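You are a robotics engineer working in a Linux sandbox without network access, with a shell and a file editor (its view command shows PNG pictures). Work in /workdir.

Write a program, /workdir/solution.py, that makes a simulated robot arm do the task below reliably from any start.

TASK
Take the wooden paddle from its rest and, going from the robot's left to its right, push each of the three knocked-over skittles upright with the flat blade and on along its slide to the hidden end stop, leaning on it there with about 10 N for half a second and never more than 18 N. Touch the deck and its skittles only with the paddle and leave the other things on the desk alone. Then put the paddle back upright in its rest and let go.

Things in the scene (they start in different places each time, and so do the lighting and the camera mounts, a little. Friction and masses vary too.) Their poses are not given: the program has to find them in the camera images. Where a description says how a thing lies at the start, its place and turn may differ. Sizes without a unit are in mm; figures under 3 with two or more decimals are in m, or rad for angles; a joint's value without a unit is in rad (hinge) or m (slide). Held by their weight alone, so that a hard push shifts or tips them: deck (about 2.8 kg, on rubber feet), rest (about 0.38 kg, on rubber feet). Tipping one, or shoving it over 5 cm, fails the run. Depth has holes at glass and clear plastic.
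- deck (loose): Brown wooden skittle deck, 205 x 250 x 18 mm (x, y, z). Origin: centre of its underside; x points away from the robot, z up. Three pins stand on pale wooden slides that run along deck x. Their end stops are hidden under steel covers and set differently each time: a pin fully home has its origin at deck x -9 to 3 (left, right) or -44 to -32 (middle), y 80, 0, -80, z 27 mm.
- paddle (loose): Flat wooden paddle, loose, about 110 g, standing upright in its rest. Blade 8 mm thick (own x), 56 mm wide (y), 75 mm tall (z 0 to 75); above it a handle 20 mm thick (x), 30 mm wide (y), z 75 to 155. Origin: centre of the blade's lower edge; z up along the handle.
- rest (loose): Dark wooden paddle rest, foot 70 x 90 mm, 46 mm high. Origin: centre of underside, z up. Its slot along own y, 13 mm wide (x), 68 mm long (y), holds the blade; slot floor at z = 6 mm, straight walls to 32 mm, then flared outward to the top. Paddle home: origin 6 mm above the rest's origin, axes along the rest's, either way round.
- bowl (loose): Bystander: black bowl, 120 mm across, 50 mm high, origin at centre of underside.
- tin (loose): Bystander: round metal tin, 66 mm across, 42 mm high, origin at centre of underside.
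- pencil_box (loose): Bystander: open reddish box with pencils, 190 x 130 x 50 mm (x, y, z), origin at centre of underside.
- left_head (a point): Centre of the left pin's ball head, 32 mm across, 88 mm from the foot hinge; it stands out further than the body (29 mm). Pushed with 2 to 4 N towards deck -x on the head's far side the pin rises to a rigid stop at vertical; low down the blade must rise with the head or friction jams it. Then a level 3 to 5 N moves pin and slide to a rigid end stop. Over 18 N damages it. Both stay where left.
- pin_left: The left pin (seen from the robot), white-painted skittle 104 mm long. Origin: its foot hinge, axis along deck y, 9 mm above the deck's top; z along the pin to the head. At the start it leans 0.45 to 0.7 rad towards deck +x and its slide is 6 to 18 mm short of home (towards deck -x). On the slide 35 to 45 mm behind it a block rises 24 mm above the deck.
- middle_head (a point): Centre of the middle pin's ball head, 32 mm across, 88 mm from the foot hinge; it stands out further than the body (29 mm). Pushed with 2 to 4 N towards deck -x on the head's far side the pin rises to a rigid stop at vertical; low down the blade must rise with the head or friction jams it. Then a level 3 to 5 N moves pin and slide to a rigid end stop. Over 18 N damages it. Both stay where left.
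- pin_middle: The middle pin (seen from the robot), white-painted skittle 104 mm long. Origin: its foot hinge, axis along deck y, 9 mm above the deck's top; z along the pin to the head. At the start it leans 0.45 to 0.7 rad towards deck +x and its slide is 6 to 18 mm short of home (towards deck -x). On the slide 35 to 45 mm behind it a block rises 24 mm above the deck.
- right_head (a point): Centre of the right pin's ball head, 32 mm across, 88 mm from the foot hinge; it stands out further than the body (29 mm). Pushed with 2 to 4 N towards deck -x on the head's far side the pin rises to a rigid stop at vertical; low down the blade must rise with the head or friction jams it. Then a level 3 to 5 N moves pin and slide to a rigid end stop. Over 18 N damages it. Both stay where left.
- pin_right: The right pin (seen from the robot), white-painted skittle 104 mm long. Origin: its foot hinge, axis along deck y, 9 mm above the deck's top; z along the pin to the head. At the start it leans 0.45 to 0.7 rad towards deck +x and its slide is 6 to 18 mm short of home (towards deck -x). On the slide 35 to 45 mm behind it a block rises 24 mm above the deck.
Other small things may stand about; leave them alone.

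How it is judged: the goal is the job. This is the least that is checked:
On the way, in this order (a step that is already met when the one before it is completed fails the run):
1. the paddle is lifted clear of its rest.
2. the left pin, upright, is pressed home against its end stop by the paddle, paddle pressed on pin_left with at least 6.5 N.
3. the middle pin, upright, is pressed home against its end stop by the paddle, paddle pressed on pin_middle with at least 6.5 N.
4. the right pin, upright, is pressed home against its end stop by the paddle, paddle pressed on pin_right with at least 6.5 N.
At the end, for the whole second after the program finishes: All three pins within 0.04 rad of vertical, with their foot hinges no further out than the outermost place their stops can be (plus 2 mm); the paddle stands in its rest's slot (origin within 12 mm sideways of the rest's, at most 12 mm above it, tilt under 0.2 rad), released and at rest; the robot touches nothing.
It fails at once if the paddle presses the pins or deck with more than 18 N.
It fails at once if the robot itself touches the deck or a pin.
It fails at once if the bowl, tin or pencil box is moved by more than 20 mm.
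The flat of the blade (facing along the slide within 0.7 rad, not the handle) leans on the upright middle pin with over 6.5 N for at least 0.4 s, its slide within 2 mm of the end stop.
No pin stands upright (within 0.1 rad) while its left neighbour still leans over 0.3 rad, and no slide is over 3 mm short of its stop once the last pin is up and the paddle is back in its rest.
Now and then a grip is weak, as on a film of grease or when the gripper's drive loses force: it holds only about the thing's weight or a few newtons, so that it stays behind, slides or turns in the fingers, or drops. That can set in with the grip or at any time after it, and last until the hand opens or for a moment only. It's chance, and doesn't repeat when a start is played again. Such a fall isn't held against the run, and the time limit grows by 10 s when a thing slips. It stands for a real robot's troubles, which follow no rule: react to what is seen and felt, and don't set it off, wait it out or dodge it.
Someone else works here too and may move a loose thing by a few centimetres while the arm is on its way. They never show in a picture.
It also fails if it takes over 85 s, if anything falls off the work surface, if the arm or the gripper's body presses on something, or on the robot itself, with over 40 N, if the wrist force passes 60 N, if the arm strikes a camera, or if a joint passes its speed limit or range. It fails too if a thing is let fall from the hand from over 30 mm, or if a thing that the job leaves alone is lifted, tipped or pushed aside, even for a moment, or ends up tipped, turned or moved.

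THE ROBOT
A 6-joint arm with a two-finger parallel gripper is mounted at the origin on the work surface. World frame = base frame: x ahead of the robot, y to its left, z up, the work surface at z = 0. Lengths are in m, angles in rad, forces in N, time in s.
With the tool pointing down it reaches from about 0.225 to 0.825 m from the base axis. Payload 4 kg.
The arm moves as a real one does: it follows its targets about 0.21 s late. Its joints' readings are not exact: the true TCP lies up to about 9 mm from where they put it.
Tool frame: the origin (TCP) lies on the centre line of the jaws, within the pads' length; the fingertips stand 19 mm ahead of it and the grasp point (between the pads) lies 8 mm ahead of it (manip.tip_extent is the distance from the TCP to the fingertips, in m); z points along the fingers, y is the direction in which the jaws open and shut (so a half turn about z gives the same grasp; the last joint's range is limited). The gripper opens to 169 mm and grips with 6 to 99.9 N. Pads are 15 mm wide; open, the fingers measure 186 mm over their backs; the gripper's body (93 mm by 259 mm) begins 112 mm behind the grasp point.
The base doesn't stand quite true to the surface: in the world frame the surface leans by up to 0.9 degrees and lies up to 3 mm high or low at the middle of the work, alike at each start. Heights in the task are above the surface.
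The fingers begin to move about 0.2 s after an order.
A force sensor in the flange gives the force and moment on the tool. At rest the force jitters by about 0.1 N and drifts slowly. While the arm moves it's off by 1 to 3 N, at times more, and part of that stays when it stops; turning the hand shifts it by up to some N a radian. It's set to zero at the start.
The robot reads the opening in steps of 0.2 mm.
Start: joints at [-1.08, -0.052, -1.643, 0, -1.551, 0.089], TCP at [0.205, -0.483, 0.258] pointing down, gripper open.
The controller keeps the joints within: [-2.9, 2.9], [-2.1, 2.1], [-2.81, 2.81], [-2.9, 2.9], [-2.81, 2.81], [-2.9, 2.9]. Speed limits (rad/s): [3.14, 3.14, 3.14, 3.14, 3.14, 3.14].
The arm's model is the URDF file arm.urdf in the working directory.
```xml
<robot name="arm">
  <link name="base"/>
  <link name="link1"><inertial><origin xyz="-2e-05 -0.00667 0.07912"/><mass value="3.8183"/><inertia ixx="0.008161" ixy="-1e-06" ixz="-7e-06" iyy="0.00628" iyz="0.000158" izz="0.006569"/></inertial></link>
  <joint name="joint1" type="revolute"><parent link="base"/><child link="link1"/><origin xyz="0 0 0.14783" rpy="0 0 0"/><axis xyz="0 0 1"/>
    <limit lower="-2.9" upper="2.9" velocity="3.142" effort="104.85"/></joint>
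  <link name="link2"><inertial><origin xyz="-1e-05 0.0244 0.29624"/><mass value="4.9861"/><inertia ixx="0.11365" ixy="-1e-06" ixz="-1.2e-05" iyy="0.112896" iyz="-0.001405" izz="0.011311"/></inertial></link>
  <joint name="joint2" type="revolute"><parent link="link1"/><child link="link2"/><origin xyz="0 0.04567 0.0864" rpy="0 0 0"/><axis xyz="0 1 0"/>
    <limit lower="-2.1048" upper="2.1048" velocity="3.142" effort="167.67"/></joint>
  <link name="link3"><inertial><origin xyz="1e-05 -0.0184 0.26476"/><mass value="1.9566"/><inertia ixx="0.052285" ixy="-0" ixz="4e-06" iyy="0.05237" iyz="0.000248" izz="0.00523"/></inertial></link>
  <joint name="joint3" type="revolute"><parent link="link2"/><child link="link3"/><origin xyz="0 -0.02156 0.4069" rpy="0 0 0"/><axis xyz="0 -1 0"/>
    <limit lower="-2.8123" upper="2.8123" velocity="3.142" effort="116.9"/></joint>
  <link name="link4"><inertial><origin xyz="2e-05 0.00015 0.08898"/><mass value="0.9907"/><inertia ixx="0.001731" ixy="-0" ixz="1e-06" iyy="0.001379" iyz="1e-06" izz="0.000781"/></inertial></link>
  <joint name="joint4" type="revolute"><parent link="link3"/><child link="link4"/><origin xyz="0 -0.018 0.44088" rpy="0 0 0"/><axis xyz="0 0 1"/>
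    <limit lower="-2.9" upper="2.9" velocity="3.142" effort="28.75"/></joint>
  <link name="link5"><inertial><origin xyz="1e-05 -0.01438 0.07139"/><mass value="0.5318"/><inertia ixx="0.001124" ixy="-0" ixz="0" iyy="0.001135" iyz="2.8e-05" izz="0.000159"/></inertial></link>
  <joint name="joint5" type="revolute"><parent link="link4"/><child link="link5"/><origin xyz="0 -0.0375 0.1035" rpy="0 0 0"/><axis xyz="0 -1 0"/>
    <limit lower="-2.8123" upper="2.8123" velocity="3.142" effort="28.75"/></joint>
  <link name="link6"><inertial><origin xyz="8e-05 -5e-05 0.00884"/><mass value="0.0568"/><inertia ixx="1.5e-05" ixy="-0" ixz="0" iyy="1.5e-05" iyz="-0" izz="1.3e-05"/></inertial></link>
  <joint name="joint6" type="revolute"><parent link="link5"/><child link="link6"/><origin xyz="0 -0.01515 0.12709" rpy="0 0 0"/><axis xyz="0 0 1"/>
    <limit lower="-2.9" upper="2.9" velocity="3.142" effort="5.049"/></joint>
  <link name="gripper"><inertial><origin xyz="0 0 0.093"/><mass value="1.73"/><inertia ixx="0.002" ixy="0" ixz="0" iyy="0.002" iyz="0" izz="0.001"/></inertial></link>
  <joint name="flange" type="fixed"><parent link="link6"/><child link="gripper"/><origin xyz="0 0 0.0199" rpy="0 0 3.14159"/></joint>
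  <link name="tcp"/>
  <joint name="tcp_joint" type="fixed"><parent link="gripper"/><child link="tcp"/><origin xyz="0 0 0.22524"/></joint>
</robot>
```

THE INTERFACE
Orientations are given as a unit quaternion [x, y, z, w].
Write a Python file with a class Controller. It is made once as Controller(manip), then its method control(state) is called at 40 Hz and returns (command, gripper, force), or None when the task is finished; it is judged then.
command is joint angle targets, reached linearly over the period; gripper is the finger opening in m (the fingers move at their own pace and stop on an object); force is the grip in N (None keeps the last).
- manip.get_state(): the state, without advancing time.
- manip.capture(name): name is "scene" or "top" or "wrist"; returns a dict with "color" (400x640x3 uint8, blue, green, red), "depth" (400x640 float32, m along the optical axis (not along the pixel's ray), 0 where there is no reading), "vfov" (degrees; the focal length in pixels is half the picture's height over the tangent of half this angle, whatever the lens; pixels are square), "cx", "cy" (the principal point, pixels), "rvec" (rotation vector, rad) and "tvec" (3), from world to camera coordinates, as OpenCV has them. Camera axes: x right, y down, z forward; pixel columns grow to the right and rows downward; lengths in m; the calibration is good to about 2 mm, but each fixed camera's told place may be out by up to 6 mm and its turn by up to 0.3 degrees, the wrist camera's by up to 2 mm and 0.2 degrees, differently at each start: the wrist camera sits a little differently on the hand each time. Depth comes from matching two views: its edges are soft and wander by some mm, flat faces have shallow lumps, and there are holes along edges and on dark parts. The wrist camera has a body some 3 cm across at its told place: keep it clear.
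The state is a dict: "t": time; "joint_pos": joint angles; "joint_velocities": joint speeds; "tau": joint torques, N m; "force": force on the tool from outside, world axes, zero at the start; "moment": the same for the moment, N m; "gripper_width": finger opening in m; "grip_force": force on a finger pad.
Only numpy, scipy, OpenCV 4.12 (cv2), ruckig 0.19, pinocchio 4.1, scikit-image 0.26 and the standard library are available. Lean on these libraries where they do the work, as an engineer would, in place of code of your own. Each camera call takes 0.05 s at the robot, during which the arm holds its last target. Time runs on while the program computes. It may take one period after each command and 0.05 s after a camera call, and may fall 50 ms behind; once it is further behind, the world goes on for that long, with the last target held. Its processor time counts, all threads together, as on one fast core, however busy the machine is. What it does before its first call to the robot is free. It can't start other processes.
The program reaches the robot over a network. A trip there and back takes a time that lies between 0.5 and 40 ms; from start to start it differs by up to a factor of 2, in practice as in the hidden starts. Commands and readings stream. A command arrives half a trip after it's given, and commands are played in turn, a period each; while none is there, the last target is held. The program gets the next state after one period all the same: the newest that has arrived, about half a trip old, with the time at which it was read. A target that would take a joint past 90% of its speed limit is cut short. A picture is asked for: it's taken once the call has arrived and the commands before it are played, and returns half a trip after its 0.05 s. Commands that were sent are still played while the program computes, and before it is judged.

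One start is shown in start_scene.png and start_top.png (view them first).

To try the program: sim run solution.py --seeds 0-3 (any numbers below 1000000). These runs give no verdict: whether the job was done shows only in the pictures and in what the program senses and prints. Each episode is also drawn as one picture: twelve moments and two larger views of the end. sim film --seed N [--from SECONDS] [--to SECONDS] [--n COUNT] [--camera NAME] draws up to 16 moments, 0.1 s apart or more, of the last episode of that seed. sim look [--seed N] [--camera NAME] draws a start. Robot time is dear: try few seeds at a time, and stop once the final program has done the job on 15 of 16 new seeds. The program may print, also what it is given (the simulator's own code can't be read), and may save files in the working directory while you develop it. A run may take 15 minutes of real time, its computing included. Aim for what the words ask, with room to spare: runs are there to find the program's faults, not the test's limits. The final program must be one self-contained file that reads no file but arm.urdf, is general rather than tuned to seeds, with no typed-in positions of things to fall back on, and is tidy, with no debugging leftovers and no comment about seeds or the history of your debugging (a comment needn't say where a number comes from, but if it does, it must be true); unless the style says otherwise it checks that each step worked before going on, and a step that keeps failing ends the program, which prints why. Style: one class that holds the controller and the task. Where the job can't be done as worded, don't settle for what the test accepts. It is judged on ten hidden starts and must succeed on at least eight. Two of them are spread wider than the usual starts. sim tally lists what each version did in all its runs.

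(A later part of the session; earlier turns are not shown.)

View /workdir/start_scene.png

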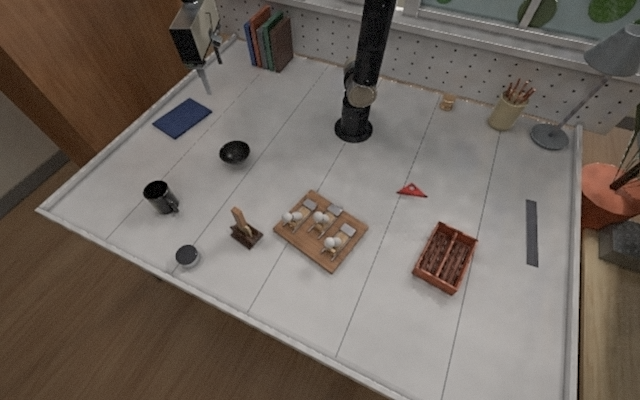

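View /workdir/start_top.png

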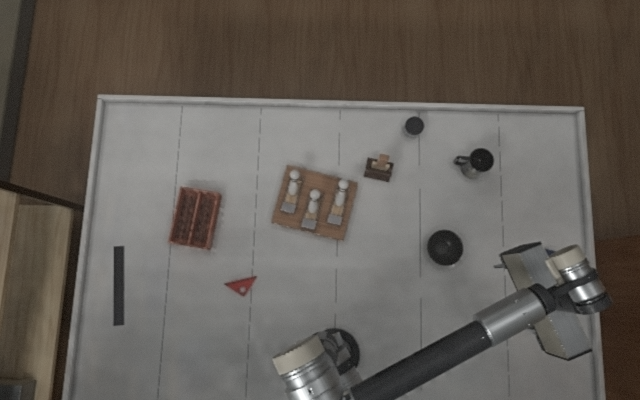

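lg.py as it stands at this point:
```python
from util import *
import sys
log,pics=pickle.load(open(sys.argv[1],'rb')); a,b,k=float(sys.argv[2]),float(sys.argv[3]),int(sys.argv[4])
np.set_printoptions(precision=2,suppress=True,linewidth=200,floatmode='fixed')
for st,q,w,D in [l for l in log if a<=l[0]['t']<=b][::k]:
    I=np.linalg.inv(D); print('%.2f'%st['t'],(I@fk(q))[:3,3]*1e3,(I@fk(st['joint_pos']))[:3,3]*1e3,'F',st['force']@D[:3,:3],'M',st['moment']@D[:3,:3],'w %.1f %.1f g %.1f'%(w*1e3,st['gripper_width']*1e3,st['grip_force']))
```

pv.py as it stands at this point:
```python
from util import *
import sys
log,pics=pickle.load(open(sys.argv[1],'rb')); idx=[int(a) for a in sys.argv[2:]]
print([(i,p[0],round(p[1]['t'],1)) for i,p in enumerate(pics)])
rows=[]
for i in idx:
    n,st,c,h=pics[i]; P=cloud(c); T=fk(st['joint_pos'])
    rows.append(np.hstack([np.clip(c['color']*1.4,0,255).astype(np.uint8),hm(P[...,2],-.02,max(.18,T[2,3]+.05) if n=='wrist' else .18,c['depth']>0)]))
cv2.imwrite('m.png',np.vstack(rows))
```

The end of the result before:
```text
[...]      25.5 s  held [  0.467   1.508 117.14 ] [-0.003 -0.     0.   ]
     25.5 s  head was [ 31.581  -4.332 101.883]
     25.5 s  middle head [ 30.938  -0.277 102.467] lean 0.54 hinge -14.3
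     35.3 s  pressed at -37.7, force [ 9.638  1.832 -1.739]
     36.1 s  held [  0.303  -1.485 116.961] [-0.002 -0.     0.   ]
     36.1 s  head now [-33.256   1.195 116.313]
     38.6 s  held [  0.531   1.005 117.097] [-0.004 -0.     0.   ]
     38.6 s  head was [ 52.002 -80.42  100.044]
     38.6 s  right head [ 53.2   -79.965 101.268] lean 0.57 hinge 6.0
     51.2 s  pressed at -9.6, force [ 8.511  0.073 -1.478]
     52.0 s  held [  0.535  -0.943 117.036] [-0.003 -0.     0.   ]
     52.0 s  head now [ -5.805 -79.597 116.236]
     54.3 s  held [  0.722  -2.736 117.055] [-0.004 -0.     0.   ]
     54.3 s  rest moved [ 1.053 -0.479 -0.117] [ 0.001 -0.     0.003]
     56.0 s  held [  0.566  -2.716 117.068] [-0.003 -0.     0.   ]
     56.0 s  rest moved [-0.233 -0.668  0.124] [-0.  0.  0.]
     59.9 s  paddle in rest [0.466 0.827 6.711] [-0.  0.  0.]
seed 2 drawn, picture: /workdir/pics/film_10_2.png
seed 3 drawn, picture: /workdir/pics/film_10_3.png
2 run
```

```bash
cd /workdir; python lg.py data/r880153604.pkl 10 25 6; echo;  python lg.py data/r880155423.pkl 32 36 4; python pv.py data/r880153604.pkl 6 7 8 14
```

View /workdir/m.png

```text
10.02 [ 95.70  80.20 173.13] [ 96.05  80.69 203.54] F [-1.40 -1.00 -0.50] M [ 0.02 -0.00  0.03] w 0.0 19.6 g 79.9
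10.17 [ 95.70  80.20 171.63] [ 95.75  80.55 184.48] F [-0.21 -1.49 -2.08] M [ 0.02 -0.01  0.01] w 0.0 19.6 g 79.9
10.32 [ 95.70  80.20 171.63] [ 95.65  80.35 175.19] F [ 0.06 -1.29 -2.38] M [ 0.02 -0.01  0.02] w 0.0 19.6 g 79.9
10.53 [ 88.57  65.36 171.61] [ 88.73  65.46 172.49] F [-0.70 -1.56 -1.72] M [ 0.03 -0.01  0.03] w 0.0 19.6 g 79.9
10.68 [ 88.73  65.99 171.63] [ 88.69  65.43 171.97] F [-0.03 -1.14 -1.28] M [0.02 0.00 0.02] w 0.0 19.6 g 79.9
10.82 [ 91.33  76.64 172.09] [ 88.56  65.59 171.44] F [-0.27 -2.18 -0.80] M [-0.00 -0.02  0.03] w 0.0 19.6 g 79.9
10.97 [ 92.98  83.43 172.38] [ 89.54  69.93 169.93] F [-0.16 -1.91 -0.87] M [-0.01 -0.02  0.03] w 0.0 19.6 g 79.9
11.12 [ 89.86  83.45 172.38] [ 92.73  79.88 171.21] F [-0.08  0.62 -0.18] M [ 0.24 -0.08  0.02] w 0.0 19.6 g 79.9
11.28 [ 86.11  83.45 172.38] [ 91.51  82.84 171.54] F [-0.84 -0.90 -0.67] M [0.02 0.01 0.03] w 0.0 19.6 g 79.9
11.43 [ 82.36  83.45 172.98] [ 89.02  83.78 171.87] F [-0.54 -1.39 -0.96] M [ 0.03 -0.03  0.03] w 0.0 19.6 g 79.9
11.57 [ 78.61  83.45 176.39] [ 84.58  83.40 172.17] F [-0.27 -1.26 -2.31] M [ 0.01 -0.02  0.02] w 0.0 19.6 g 79.9
11.72 [ 74.86  83.45 179.52] [ 81.01  83.52 174.69] F [ 0.19 -1.42 -0.98] M [0.01 0.01 0.02] w 0.0 19.6 g 79.9
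11.88 [ 71.11  83.45 182.39] [ 78.20  83.85 177.96] F [ 2.15 -1.30 -1.63] M [ 0.01 -0.67  0.06] w 0.0 19.6 g 80.0
12.03 [ 67.36  83.45 185.01] [ 74.97  83.30 181.17] F [ 2.99 -0.81 -1.83] M [ 0.27 -0.83  0.03] w 0.0 19.6 g 80.0
12.18 [ 63.61  83.45 187.41] [ 71.03  83.03 184.25] F [ 3.10 -0.14 -1.17] M [ 0.19 -1.03  0.03] w 0.0 19.6 g 80.0
12.32 [ 59.86  83.45 189.60] [ 66.76  82.53 186.50] F [ 3.16 -1.84 -0.56] M [-0.01 -0.99  0.04] w 0.0 19.6 g 80.0
12.47 [ 56.11  83.45 191.59] [ 62.37  82.88 188.50] F [ 2.54 -1.91 -0.71] M [-0.07 -0.94  0.04] w 0.0 19.6 g 80.0
12.62 [ 52.36  83.45 193.39] [ 58.29  83.22 190.43] F [ 2.03 -2.22 -0.40] M [-0.10 -0.88  0.05] w 0.0 19.6 g 80.0
12.78 [ 48.61  83.45 195.01] [ 54.39  83.41 192.29] F [ 2.30 -0.86 -0.77] M [-0.10 -0.84  0.03] w 0.0 19.6 g 80.0
12.93 [ 44.86  83.45 196.46] [ 50.61  83.47 194.00] F [ 2.12 -2.27 -0.56] M [-0.10 -0.82  0.05] w 0.0 19.6 g 80.0
13.07 [ 41.11  83.45 197.73] [ 46.86  83.53 195.55] F [ 2.77 -2.00 -0.67] M [-0.11 -0.80  0.04] w 0.0 19.6 g 80.0
13.22 [ 37.41  83.45 198.83] [ 43.13  83.53 196.97] F [ 1.71 -1.76 -0.81] M [-0.10 -0.78  0.04] w 0.0 19.6 g 80.0
13.38 [ 34.75  83.45 199.52] [ 39.44  83.54 198.18] F [ 2.42 -1.98 -0.85] M [-0.10 -0.74  0.05] w 0.0 19.6 g 80.0
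13.53 [ 33.09  83.45 199.91] [ 36.24  83.54 199.09] F [ 1.62 -1.59 -0.58] M [-0.09 -0.72  0.04] w 0.0 19.6 g 80.0
13.68 [ 32.04  83.45 200.04] [ 33.99  83.53 199.63] F [ 2.79 -1.06 -0.97] M [-0.06 -0.70  0.02] w 0.0 19.6 g 80.0
13.82 [ 31.39  83.45 200.04] [ 32.48  83.49 199.92] F [ 2.78 -1.71 -1.32] M [-0.00 -0.70  0.03] w 0.0 19.6 g 80.0
13.97 [ 30.98  83.45 200.04] [ 31.47  83.43 199.99] F [ 2.39 -1.08 -1.53] M [ 0.03 -0.70  0.03] w 0.0 19.6 g 80.0
14.12 [ 30.68  83.45 200.04] [ 30.82  83.39 200.01] F [ 2.18 -1.13 -1.65] M [ 0.06 -0.69  0.02] w 0.0 19.6 g 80.0
14.28 [ 30.38  83.45 200.04] [ 30.47  83.39 199.99] F [ 2.37 -1.13 -1.49] M [ 0.01 -0.69  0.03] w 0.0 19.6 g 80.0
14.43 [ 30.08  83.45 200.04] [ 30.39  83.36 200.00] F [ 2.49 -0.88 -1.25] M [ 0.02 -0.69  0.03] w 0.0 19.6 g 80.0
14.57 [ 29.78  83.45 200.04] [ 30.20  83.37 200.05] F [ 2.34 -0.88 -0.91] M [ 0.00 -0.69  0.03] w 0.0 19.6 g 80.0
14.72 [ 29.48  83.45 200.04] [ 29.92  83.37 200.05] F [ 2.58 -1.06 -1.02] M [-0.01 -0.69  0.03] w 0.0 19.6 g 80.0
14.88 [ 29.18  83.45 200.04] [ 29.63  83.41 200.04] F [ 2.23 -1.02 -1.29] M [-0.02 -0.69  0.02] w 0.0 19.6 g 80.0
15.03 [ 28.88  83.45 200.04] [ 29.35  83.41 200.04] F [ 1.84 -1.00 -1.22] M [-0.03 -0.69  0.03] w 0.0 19.6 g 80.0
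15.18 [ 28.58  83.45 200.04] [ 29.04  83.43 200.03] F [ 1.40 -0.84 -1.20] M [-0.02 -0.70  0.03] w 0.0 19.6 g 80.0
15.32 [ 28.28  83.45 200.04] [ 28.75  83.42 200.04] F [ 1.73 -0.67 -0.72] M [-0.03 -0.69  0.02] w 0.0 19.6 g 80.0
15.47 [ 27.98  83.45 200.04] [ 28.44  83.45 200.05] F [ 1.65 -0.89 -0.15] M [-0.02 -0.68  0.02] w 0.0 19.6 g 80.0
15.62 [ 27.68  83.45 200.04] [ 28.15  83.46 200.06] F [ 1.59 -0.72 -0.29] M [-0.02 -0.67  0.02] w 0.0 19.6 g 80.0
15.78 [ 27.38  83.45 200.04] [ 27.85  83.46 200.04] F [ 1.73 -0.79 -0.81] M [-0.02 -0.69  0.02] w 0.0 19.6 g 80.0
15.93 [ 27.08  83.45 200.04] [ 27.71  83.44 200.05] F [ 1.91 -0.88 -0.37] M [-0.01 -0.83  0.03] w 0.0 19.6 g 80.0
16.07 [ 26.78  83.45 200.04] [ 27.55  83.43 200.07] F [ 2.20 -0.54 -0.34] M [ 0.01 -0.99  0.03] w 0.0 19.6 g 80.0
16.23 [ 26.48  83.45 200.04] [ 27.38  83.42 200.13] F [ 2.99 -0.84 -0.38] M [ 0.03 -1.18  0.03] w 0.0 19.6 g 80.0
16.38 [ 26.18  83.45 200.04] [ 27.05  83.40 200.13] F [ 3.52 -0.81 -1.35] M [ 0.04 -1.20  0.03] w 0.0 19.6 g 80.0
16.52 [ 25.88  83.45 200.04] [ 26.66  83.41 200.12] F [ 3.64 -0.85 -0.90] M [ 0.04 -1.19  0.03] w 0.0 19.6 g 80.0
16.68 [ 25.58  83.45 200.04] [ 26.29  83.40 200.12] F [ 3.28 -0.93 -0.80] M [ 0.05 -1.19  0.03] w 0.0 19.6 g 80.0
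16.82 [ 25.28  83.45 200.04] [ 25.92  83.41 200.10] F [ 2.98 -1.23 -0.94] M [ 0.07 -1.19  0.04] w 0.0 19.6 g 80.0
16.98 [ 24.98  83.45 200.04] [ 25.59  83.38 200.12] F [ 3.56 -1.30 -0.94] M [ 0.10 -1.19  0.04] w 0.0 19.6 g 80.0
17.12 [ 24.68  83.45 200.04] [ 25.22  83.37 200.12] F [ 3.43 -1.16 -1.47] M [ 0.12 -1.19  0.05] w 0.0 19.6 g 80.0
17.27 [ 24.38  83.45 200.04] [ 24.87  83.35 200.11] F [ 3.29 -1.04 -1.22] M [ 0.15 -1.19  0.04] w 0.0 19.6 g 80.0
17.43 [ 24.08  83.45 200.04] [ 24.54  83.33 200.12] F [ 3.06 -1.01 -1.32] M [ 0.17 -1.21  0.04] w 0.0 19.6 g 80.0
17.57 [ 23.78  83.45 200.04] [ 24.32  83.34 200.11] F [ 3.38 -0.88 -1.31] M [ 0.14 -1.20  0.04] w 0.0 19.6 g 80.0
17.73 [ 23.48  83.45 200.04] [ 24.03  83.32 200.12] F [ 3.23 -1.07 -1.02] M [ 0.14 -1.19  0.04] w 0.0 19.6 g 80.0
17.88 [ 23.18  83.45 200.04] [ 23.75  83.33 200.09] F [ 3.44 -1.20 -0.88] M [ 0.13 -1.21  0.04] w 0.0 19.6 g 80.0
18.02 [ 22.88  83.45 200.04] [ 23.36  83.34 200.10] F [ 3.51 -1.21 -0.56] M [ 0.10 -1.19  0.04] w 0.0 19.6 g 80.0
18.18 [ 22.58  83.45 200.04] [ 23.08  83.35 200.07] F [ 3.68 -1.29 -0.11] M [ 0.06 -1.19  0.04] w 0.0 19.6 g 80.0
18.32 [ 22.28  83.45 200.04] [ 22.80  83.37 200.08] F [ 3.42 -0.78  0.36] M [ 0.05 -1.19  0.04] w 0.0 19.6 g 80.0
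18.48 [ 21.98  83.45 200.04] [ 22.48  83.38 200.07] F [ 3.08 -0.76 -0.26] M [ 0.03 -1.19  0.03] w 0.0 19.6 g 80.0
18.62 [ 21.68  83.45 200.04] [ 22.18  83.40 200.04] F [ 3.43 -0.98  0.01] M [ 0.02 -1.19  0.03] w 0.0 19.6 g 80.0
18.77 [ 21.38  83.45 200.04] [ 21.87  83.40 200.04] F [ 3.07 -0.65 -0.18] M [ 0.01 -1.19  0.03] w 0.0 19.6 g 80.0
18.93 [ 21.08  83.45 200.04] [ 21.57  83.39 200.06] F [ 3.30 -0.73 -0.30] M [-0.01 -1.18  0.03] w 0.0 19.6 g 80.0
19.07 [ 20.78  83.45 200.04] [ 21.23  83.41 200.06] F [ 2.97 -0.99 -0.35] M [-0.03 -1.20  0.03] w 0.0 19.6 g 80.0
19.23 [ 20.48  83.45 200.04] [ 20.94  83.44 200.01] F [ 3.01 -0.74 -0.15] M [-0.05 -1.19  0.03] w 0.0 19.6 g 80.0
19.38 [ 20.18  83.45 200.04] [ 20.65  83.43 200.00] F [ 3.32 -0.76 -0.55] M [-0.06 -1.18  0.03] w 0.0 19.6 g 80.0
19.52 [ 19.88  83.45 200.04] [ 20.33  83.42 200.02] F [ 3.43 -0.85 -0.43] M [-0.07 -1.20  0.03] w 0.0 19.6 g 80.0
19.68 [ 19.58  83.45 200.04] [ 20.04  83.42 200.02] F [ 2.89 -1.19 -0.62] M [-0.07 -1.20  0.04] w 0.0 19.6 g 80.0
19.82 [ 19.28  83.45 200.04] [ 19.73  83.45 200.02] F [ 3.28 -1.16 -0.43] M [-0.09 -1.19  0.04] w 0.0 19.6 g 80.0
19.98 [ 18.98  83.45 200.04] [ 19.44  83.45 200.03] F [ 3.46 -1.24 -0.61] M [-0.10 -1.20  0.03] w 0.0 19.6 g 80.0
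20.12 [ 18.68  83.45 200.04] [ 19.14  83.46 200.04] F [ 3.32 -1.44 -1.15] M [-0.10 -1.21  0.04] w 0.0 19.6 g 80.0
20.27 [ 18.38  83.45 200.04] [ 18.83  83.44 200.03] F [ 3.12 -1.39 -1.09] M [-0.11 -1.20  0.04] w 0.0 19.6 g 80.0
20.43 [ 18.08  83.45 200.04] [ 18.54  83.44 200.03] F [ 3.12 -1.48 -0.80] M [-0.12 -1.21  0.04] w 0.0 19.6 g 80.0
20.57 [ 17.78  83.45 200.04] [ 18.23  83.45 200.03] F [ 3.40 -1.62 -1.28] M [-0.11 -1.21  0.05] w 0.0 19.6 g 80.0
20.73 [ 17.48  83.45 200.04] [ 17.95  83.46 200.05] F [ 3.53 -1.53 -1.23] M [-0.12 -1.20  0.04] w 0.0 19.6 g 80.0
20.88 [ 17.18  83.45 200.04] [ 17.73  83.45 200.06] F [ 3.74 -1.73 -1.08] M [-0.15 -1.31  0.06] w 0.0 19.6 g 80.0
21.02 [ 16.88  83.45 200.04] [ 17.61  83.41 200.08] F [ 4.03 -1.16 -1.24] M [-0.09 -1.43  0.04] w 0.0 19.6 g 80.0
21.18 [ 16.58  83.45 200.04] [ 17.46  83.39 200.10] F [ 4.19 -0.94 -1.26] M [-0.01 -1.57  0.04] w 0.0 19.6 g 80.0
21.32 [ 16.28  83.45 200.04] [ 17.31  83.33 200.11] F [ 4.83 -0.77 -1.68] M [ 0.08 -1.72  0.04] w 0.0 19.6 g 80.0
21.48 [ 15.98  83.45 200.04] [ 17.23  83.30 200.14] F [ 5.01 -0.52 -1.88] M [ 0.14 -1.80  0.04] w 0.0 19.6 g 80.0
21.62 [ 15.68  83.45 200.04] [ 17.12  83.27 200.14] F [ 5.54 -0.42 -2.04] M [ 0.19 -1.89  0.04] w 0.0 19.6 g 80.0
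21.77 [ 15.38  83.45 200.04] [ 17.01  83.25 200.19] F [ 5.63 -0.40 -2.02] M [ 0.24 -1.97  0.06] w 0.0 19.6 g 80.0
21.93 [ 15.08  83.45 200.04] [ 16.92  83.23 200.20] F [ 6.09 -0.46 -2.32] M [ 0.30 -2.07  0.04] w 0.0 19.6 g 80.0
22.07 [ 14.78  83.45 200.04] [ 16.80  83.21 200.22] F [ 6.91 -0.68 -2.77] M [ 0.36 -2.15  0.05] w 0.0 19.6 g 80.0
22.23 [ 14.48  83.45 200.04] [ 16.73  83.16 200.24] F [ 7.07 -0.07 -2.52] M [ 0.41 -2.24  0.05] w 0.0 19.6 g 80.0
22.38 [ 14.18  83.45 200.04] [ 16.62  83.15 200.26] F [ 7.21 -0.26 -2.72] M [ 0.45 -2.32  0.06] w 0.0 19.6 g 80.0
22.52 [ 13.88  83.45 200.04] [ 16.51  83.13 200.27] F [ 7.36 -0.38 -2.92] M [ 0.52 -2.41  0.06] w 0.0 19.6 g 80.0
22.68 [ 13.58  83.45 200.04] [ 16.41  83.09 200.29] F [ 7.83 -0.33 -3.18] M [ 0.57 -2.50  0.06] w 0.0 19.6 g 80.0
22.82 [ 13.28  83.45 200.04] [ 16.32  83.06 200.32] F [ 8.16  0.16 -3.29] M [ 0.63 -2.59  0.07] w 0.0 19.6 g 80.0
22.98 [ 12.98  83.45 200.04] [ 16.21  83.03 200.31] F [ 8.23  0.34 -2.89] M [ 0.68 -2.67  0.06] w 0.0 19.6 g 80.0
23.12 [ 12.68  83.45 200.04] [ 16.12  82.92 200.37] F [ 8.11 -0.59 -2.35] M [ 0.60 -2.75  0.08] w 0.0 19.6 g 80.0
23.27 [ 12.53  83.45 200.04] [ 15.99  82.88 200.39] F [ 8.40 -0.07 -2.96] M [ 0.60 -2.89  0.07] w 0.0 19.6 g 80.0
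23.43 [ 12.53  83.45 200.04] [ 15.93  82.87 200.43] F [ 8.63 -0.04 -3.00] M [ 0.60 -2.99  0.08] w 0.0 19.6 g 80.0
23.57 [ 12.53  83.45 200.04] [ 15.90  82.88 200.44] F [ 8.79  0.00 -2.84] M [ 0.60 -3.01  0.08] w 0.0 19.6 g 80.0
23.73 [ 12.53  83.45 200.04] [ 15.90  82.88 200.43] F [ 8.41 -0.16 -3.08] M [ 0.60 -3.02  0.06] w 0.0 19.6 g 80.0
23.88 [ 12.53  83.45 200.04] [ 15.89  82.87 200.42] F [ 8.69 -0.14 -2.77] M [ 0.60 -3.01  0.07] w 0.0 19.6 g 80.0
24.02 [ 12.55  83.45 200.04] [ 15.89  82.86 200.41] F [ 8.27  0.01 -2.91] M [ 0.61 -3.01  0.08] w 0.0 19.6 g 80.0
24.18 [ 20.00  83.45 200.04] [ 15.89  82.86 200.41] F [ 9.09  0.05 -2.96] M [ 0.61 -3.02  0.07] w 0.0 19.6 g 80.0
24.32 [ 37.58  83.45 200.04] [ 17.00  83.30 200.21] F [ 3.19 -2.01 -1.02] M [-0.13 -1.42  0.05] w 0.0 19.6 g 80.0
24.48 [ 42.53  83.45 200.04] [ 23.26  85.77 199.34] F [-1.93  0.66 -1.24] M [0.28 0.17 0.02] w 0.0 19.6 g 79.9
24.62 [ 42.53  83.45 200.04] [ 36.33  85.62 199.40] F [ 0.40 -1.60 -1.12] M [ 0.03 -0.09  0.02] w 0.0 19.6 g 79.9
24.77 [ 42.53  83.45 200.04] [ 41.06  83.43 199.65] F [-0.77 -1.31 -1.29] M [-0.01 -0.05  0.02] w 0.0 19.6 g 79.9
24.98 [ 43.68  83.62 200.04] [ 41.93  83.94 199.95] F [-0.32 -1.88 -1.07] M [ 0.00 -0.02  0.03] w 0.0 19.6 g 79.9

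32.01 [-11.31  -0.11 197.51] [-10.88  -0.10 197.49] F [ 5.38 -0.10 -1.00] M [ 0.10 -1.51  0.01] w 0.0 19.6 g 80.0
32.11 [-11.51  -0.11 197.51] [-11.05  -0.09 197.51] F [ 5.73 -0.51 -0.81] M [ 0.10 -1.50  0.00] w 0.0 19.6 g 80.0
32.21 [-11.71  -0.11 197.51] [-11.24  -0.11 197.52] F [ 5.29 -0.28 -1.18] M [ 0.11 -1.51 -0.00] w 0.0 19.6 g 80.0
32.31 [-11.91  -0.11 197.51] [-11.44  -0.08 197.52] F [ 4.98 -0.43 -1.11] M [ 0.10 -1.50  0.00] w 0.0 19.6 g 80.0
32.41 [-12.11  -0.11 197.51] [-11.65  -0.09 197.51] F [ 4.79 -0.25 -1.12] M [ 0.09 -1.51 -0.00] w 0.0 19.6 g 80.0
32.51 [-12.31  -0.11 197.51] [-11.83  -0.08 197.52] F [ 4.40 -0.51 -1.06] M [ 0.09 -1.51 -0.01] w 0.0 19.6 g 80.0
32.61 [-12.51  -0.11 197.51] [-12.05  -0.08 197.51] F [ 4.80 -0.81 -1.21] M [ 0.10 -1.50  0.00] w 0.0 19.6 g 80.0
32.71 [-12.71  -0.11 197.51] [-12.24  -0.09 197.51] F [ 5.08 -0.65 -0.96] M [ 0.10 -1.50  0.00] w 0.0 19.6 g 80.0
32.81 [-12.91  -0.11 197.51] [-12.43  -0.12 197.51] F [ 4.54 -0.63 -0.56] M [ 0.13 -1.51 -0.00] w 0.0 19.6 g 80.0
32.91 [-13.11  -0.11 197.51] [-12.63  -0.11 197.50] F [ 5.18 -0.52 -0.81] M [ 0.11 -1.51  0.00] w 0.0 19.6 g 80.0
33.01 [-13.31  -0.11 197.51] [-12.81  -0.10 197.51] F [ 4.75 -0.27 -0.70] M [ 0.12 -1.51  0.00] w 0.0 19.6 g 80.0
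33.11 [-13.51  -0.11 197.51] [-13.01  -0.10 197.50] F [ 5.12  0.04 -0.39] M [ 0.11 -1.51  0.00] w 0.0 19.6 g 80.0
33.21 [-13.71  -0.11 197.51] [-13.25  -0.11 197.51] F [ 4.96 -0.01 -0.80] M [ 0.14 -1.51  0.00] w 0.0 19.6 g 80.0
33.31 [-13.91  -0.11 197.51] [-13.46  -0.12 197.52] F [ 5.03  0.13 -1.11] M [ 0.13 -1.52  0.01] w 0.0 19.6 g 80.0
33.41 [-14.11  -0.11 197.51] [-13.65  -0.13 197.51] F [ 5.22 -0.39 -1.06] M [ 0.13 -1.52  0.01] w 0.0 19.6 g 80.0
33.51 [-14.31  -0.11 197.51] [-13.85  -0.12 197.50] F [ 4.54 -0.19 -1.02] M [ 0.14 -1.50 -0.00] w 0.0 19.6 g 80.0
33.61 [-14.51  -0.11 197.51] [-14.05  -0.11 197.49] F [ 5.01 -0.17 -1.13] M [ 0.14 -1.51 -0.00] w 0.0 19.6 g 80.0
33.71 [-14.71  -0.11 197.51] [-14.23  -0.11 197.52] F [ 4.94  0.40 -1.33] M [ 0.16 -1.51 -0.01] w 0.0 19.6 g 80.0
33.81 [-14.91  -0.11 197.51] [-14.37  -0.10 197.54] F [ 5.90 -0.11 -1.71] M [ 0.15 -1.71 -0.00] w 0.0 19.6 g 80.0
33.91 [-15.11  -0.11 197.51] [-14.50  -0.14 197.58] F [ 6.08  0.07 -2.09] M [ 0.17 -1.86 -0.01] w 0.0 19.6 g 80.0
34.01 [-15.31  -0.11 197.51] [-14.63  -0.15 197.61] F [ 6.42  0.06 -2.33] M [ 0.19 -2.01  0.00] w 0.0 19.6 g 80.0
34.11 [-15.51  -0.11 197.51] [-14.77  -0.16 197.62] F [ 7.03  0.09 -2.28] M [ 0.22 -2.17  0.00] w 0.0 19.6 g 80.0
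34.21 [-15.71  -0.11 197.51] [-14.90  -0.20 197.63] F [ 8.09  0.49 -2.42] M [ 0.24 -2.31 -0.01] w 0.0 19.6 g 80.1
34.31 [-15.91  -0.11 197.51] [-15.02  -0.23 197.68] F [ 8.37  0.54 -3.01] M [ 0.28 -2.47 -0.00] w 0.0 19.6 g 80.1
34.41 [-16.11  -0.11 197.51] [-15.14  -0.26 197.71] F [ 8.60  0.72 -2.95] M [ 0.31 -2.63 -0.01] w 0.0 19.6 g 80.1
34.51 [-16.21  -0.11 197.51] [-15.28  -0.30 197.72] F [ 9.15  1.05 -3.42] M [ 0.34 -2.79  0.00] w 0.0 19.6 g 80.1
34.61 [-16.21  -0.11 197.51] [-15.33  -0.31 197.74] F [ 9.55  0.62 -3.52] M [ 0.34 -2.82 -0.00] w 0.0 19.6 g 80.1
34.71 [-16.21  -0.11 197.51] [-15.38  -0.31 197.73] F [ 9.71  0.91 -3.75] M [ 0.34 -2.86  0.00] w 0.0 19.6 g 80.1
34.81 [-16.21  -0.11 197.51] [-15.40  -0.32 197.74] F [ 9.83  0.98 -3.73] M [ 0.35 -2.87 -0.01] w 0.0 19.6 g 80.1
34.91 [-16.21  -0.11 197.51] [-15.41  -0.33 197.74] F [ 9.56  0.90 -3.79] M [ 0.36 -2.88  0.00] w 0.0 19.6 g 80.1
35.01 [-16.21  -0.11 197.51] [-15.41  -0.34 197.73] F [ 9.64  0.85 -3.91] M [ 0.35 -2.87  0.00] w 0.0 19.6 g 80.1
35.11 [-16.21  -0.11 197.51] [-15.42  -0.34 197.73] F [ 9.89  0.96 -3.73] M [ 0.36 -2.88 -0.00] w 0.0 19.6 g 80.1
35.21 [-16.21  -0.11 197.51] [-15.41  -0.33 197.76] F [ 9.71  0.67 -3.87] M [ 0.36 -2.89 -0.01] w 0.0 19.6 g 80.1
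35.31 [-16.02  -0.11 197.51] [-15.39  -0.33 197.72] F [ 9.33  0.69 -3.73] M [ 0.35 -2.88 -0.00] w 0.0 19.6 g 80.1
35.41 [-11.26  -0.11 197.51] [-15.40  -0.35 197.76] F [ 9.76  1.02 -3.78] M [ 0.36 -2.88  0.00] w 0.0 19.6 g 80.1
35.51 [  0.37  -0.11 197.51] [-15.33  -0.34 197.63] F [ 8.39  0.53 -1.17] M [ 0.35 -2.75 -0.00] w 0.0 19.6 g 80.1
35.61 [ 10.88  -0.11 197.51] [-13.29   0.16 196.79] F [ 0.85 -1.41 -2.00] M [-0.07 -0.40  0.01] w 0.0 19.6 g 80.0
35.71 [ 13.77  -0.11 197.51] [ -7.72  -0.18 195.90] F [ 0.58 -1.01 -1.88] M [ 0.02 -0.01  0.01] w 0.0 19.6 g 80.0
35.81 [ 13.79  -0.11 197.51] [  2.93   0.09 196.24] F [ 0.74 -0.48 -2.25] M [-0.02 -0.01  0.00] w 0.0 19.6 g 80.0
35.91 [ 13.79  -0.11 197.51] [  8.97  -0.02 196.70] F [ 0.44 -0.16 -2.17] M [-0.00 -0.06  0.00] w 0.0 19.6 g 80.0
[(0, 'scene', 0.0), (1, 'top', 0.0), (2, 'wrist', 2.1), (3, 'wrist', 3.8), (4, 'wrist', 6.4), (5, 'wrist', 8.8), (6, 'wrist', 10.4), (7, 'wrist', 24.9), (8, 'wrist', 26.5), (9, 'wrist', 43.5), (10, 'wrist', 46.0), (11, 'wrist', 60.6), (12, 'wrist', 62.4), (13, 'wrist', 64.1), (14, 'wrist', 68.1)]
```

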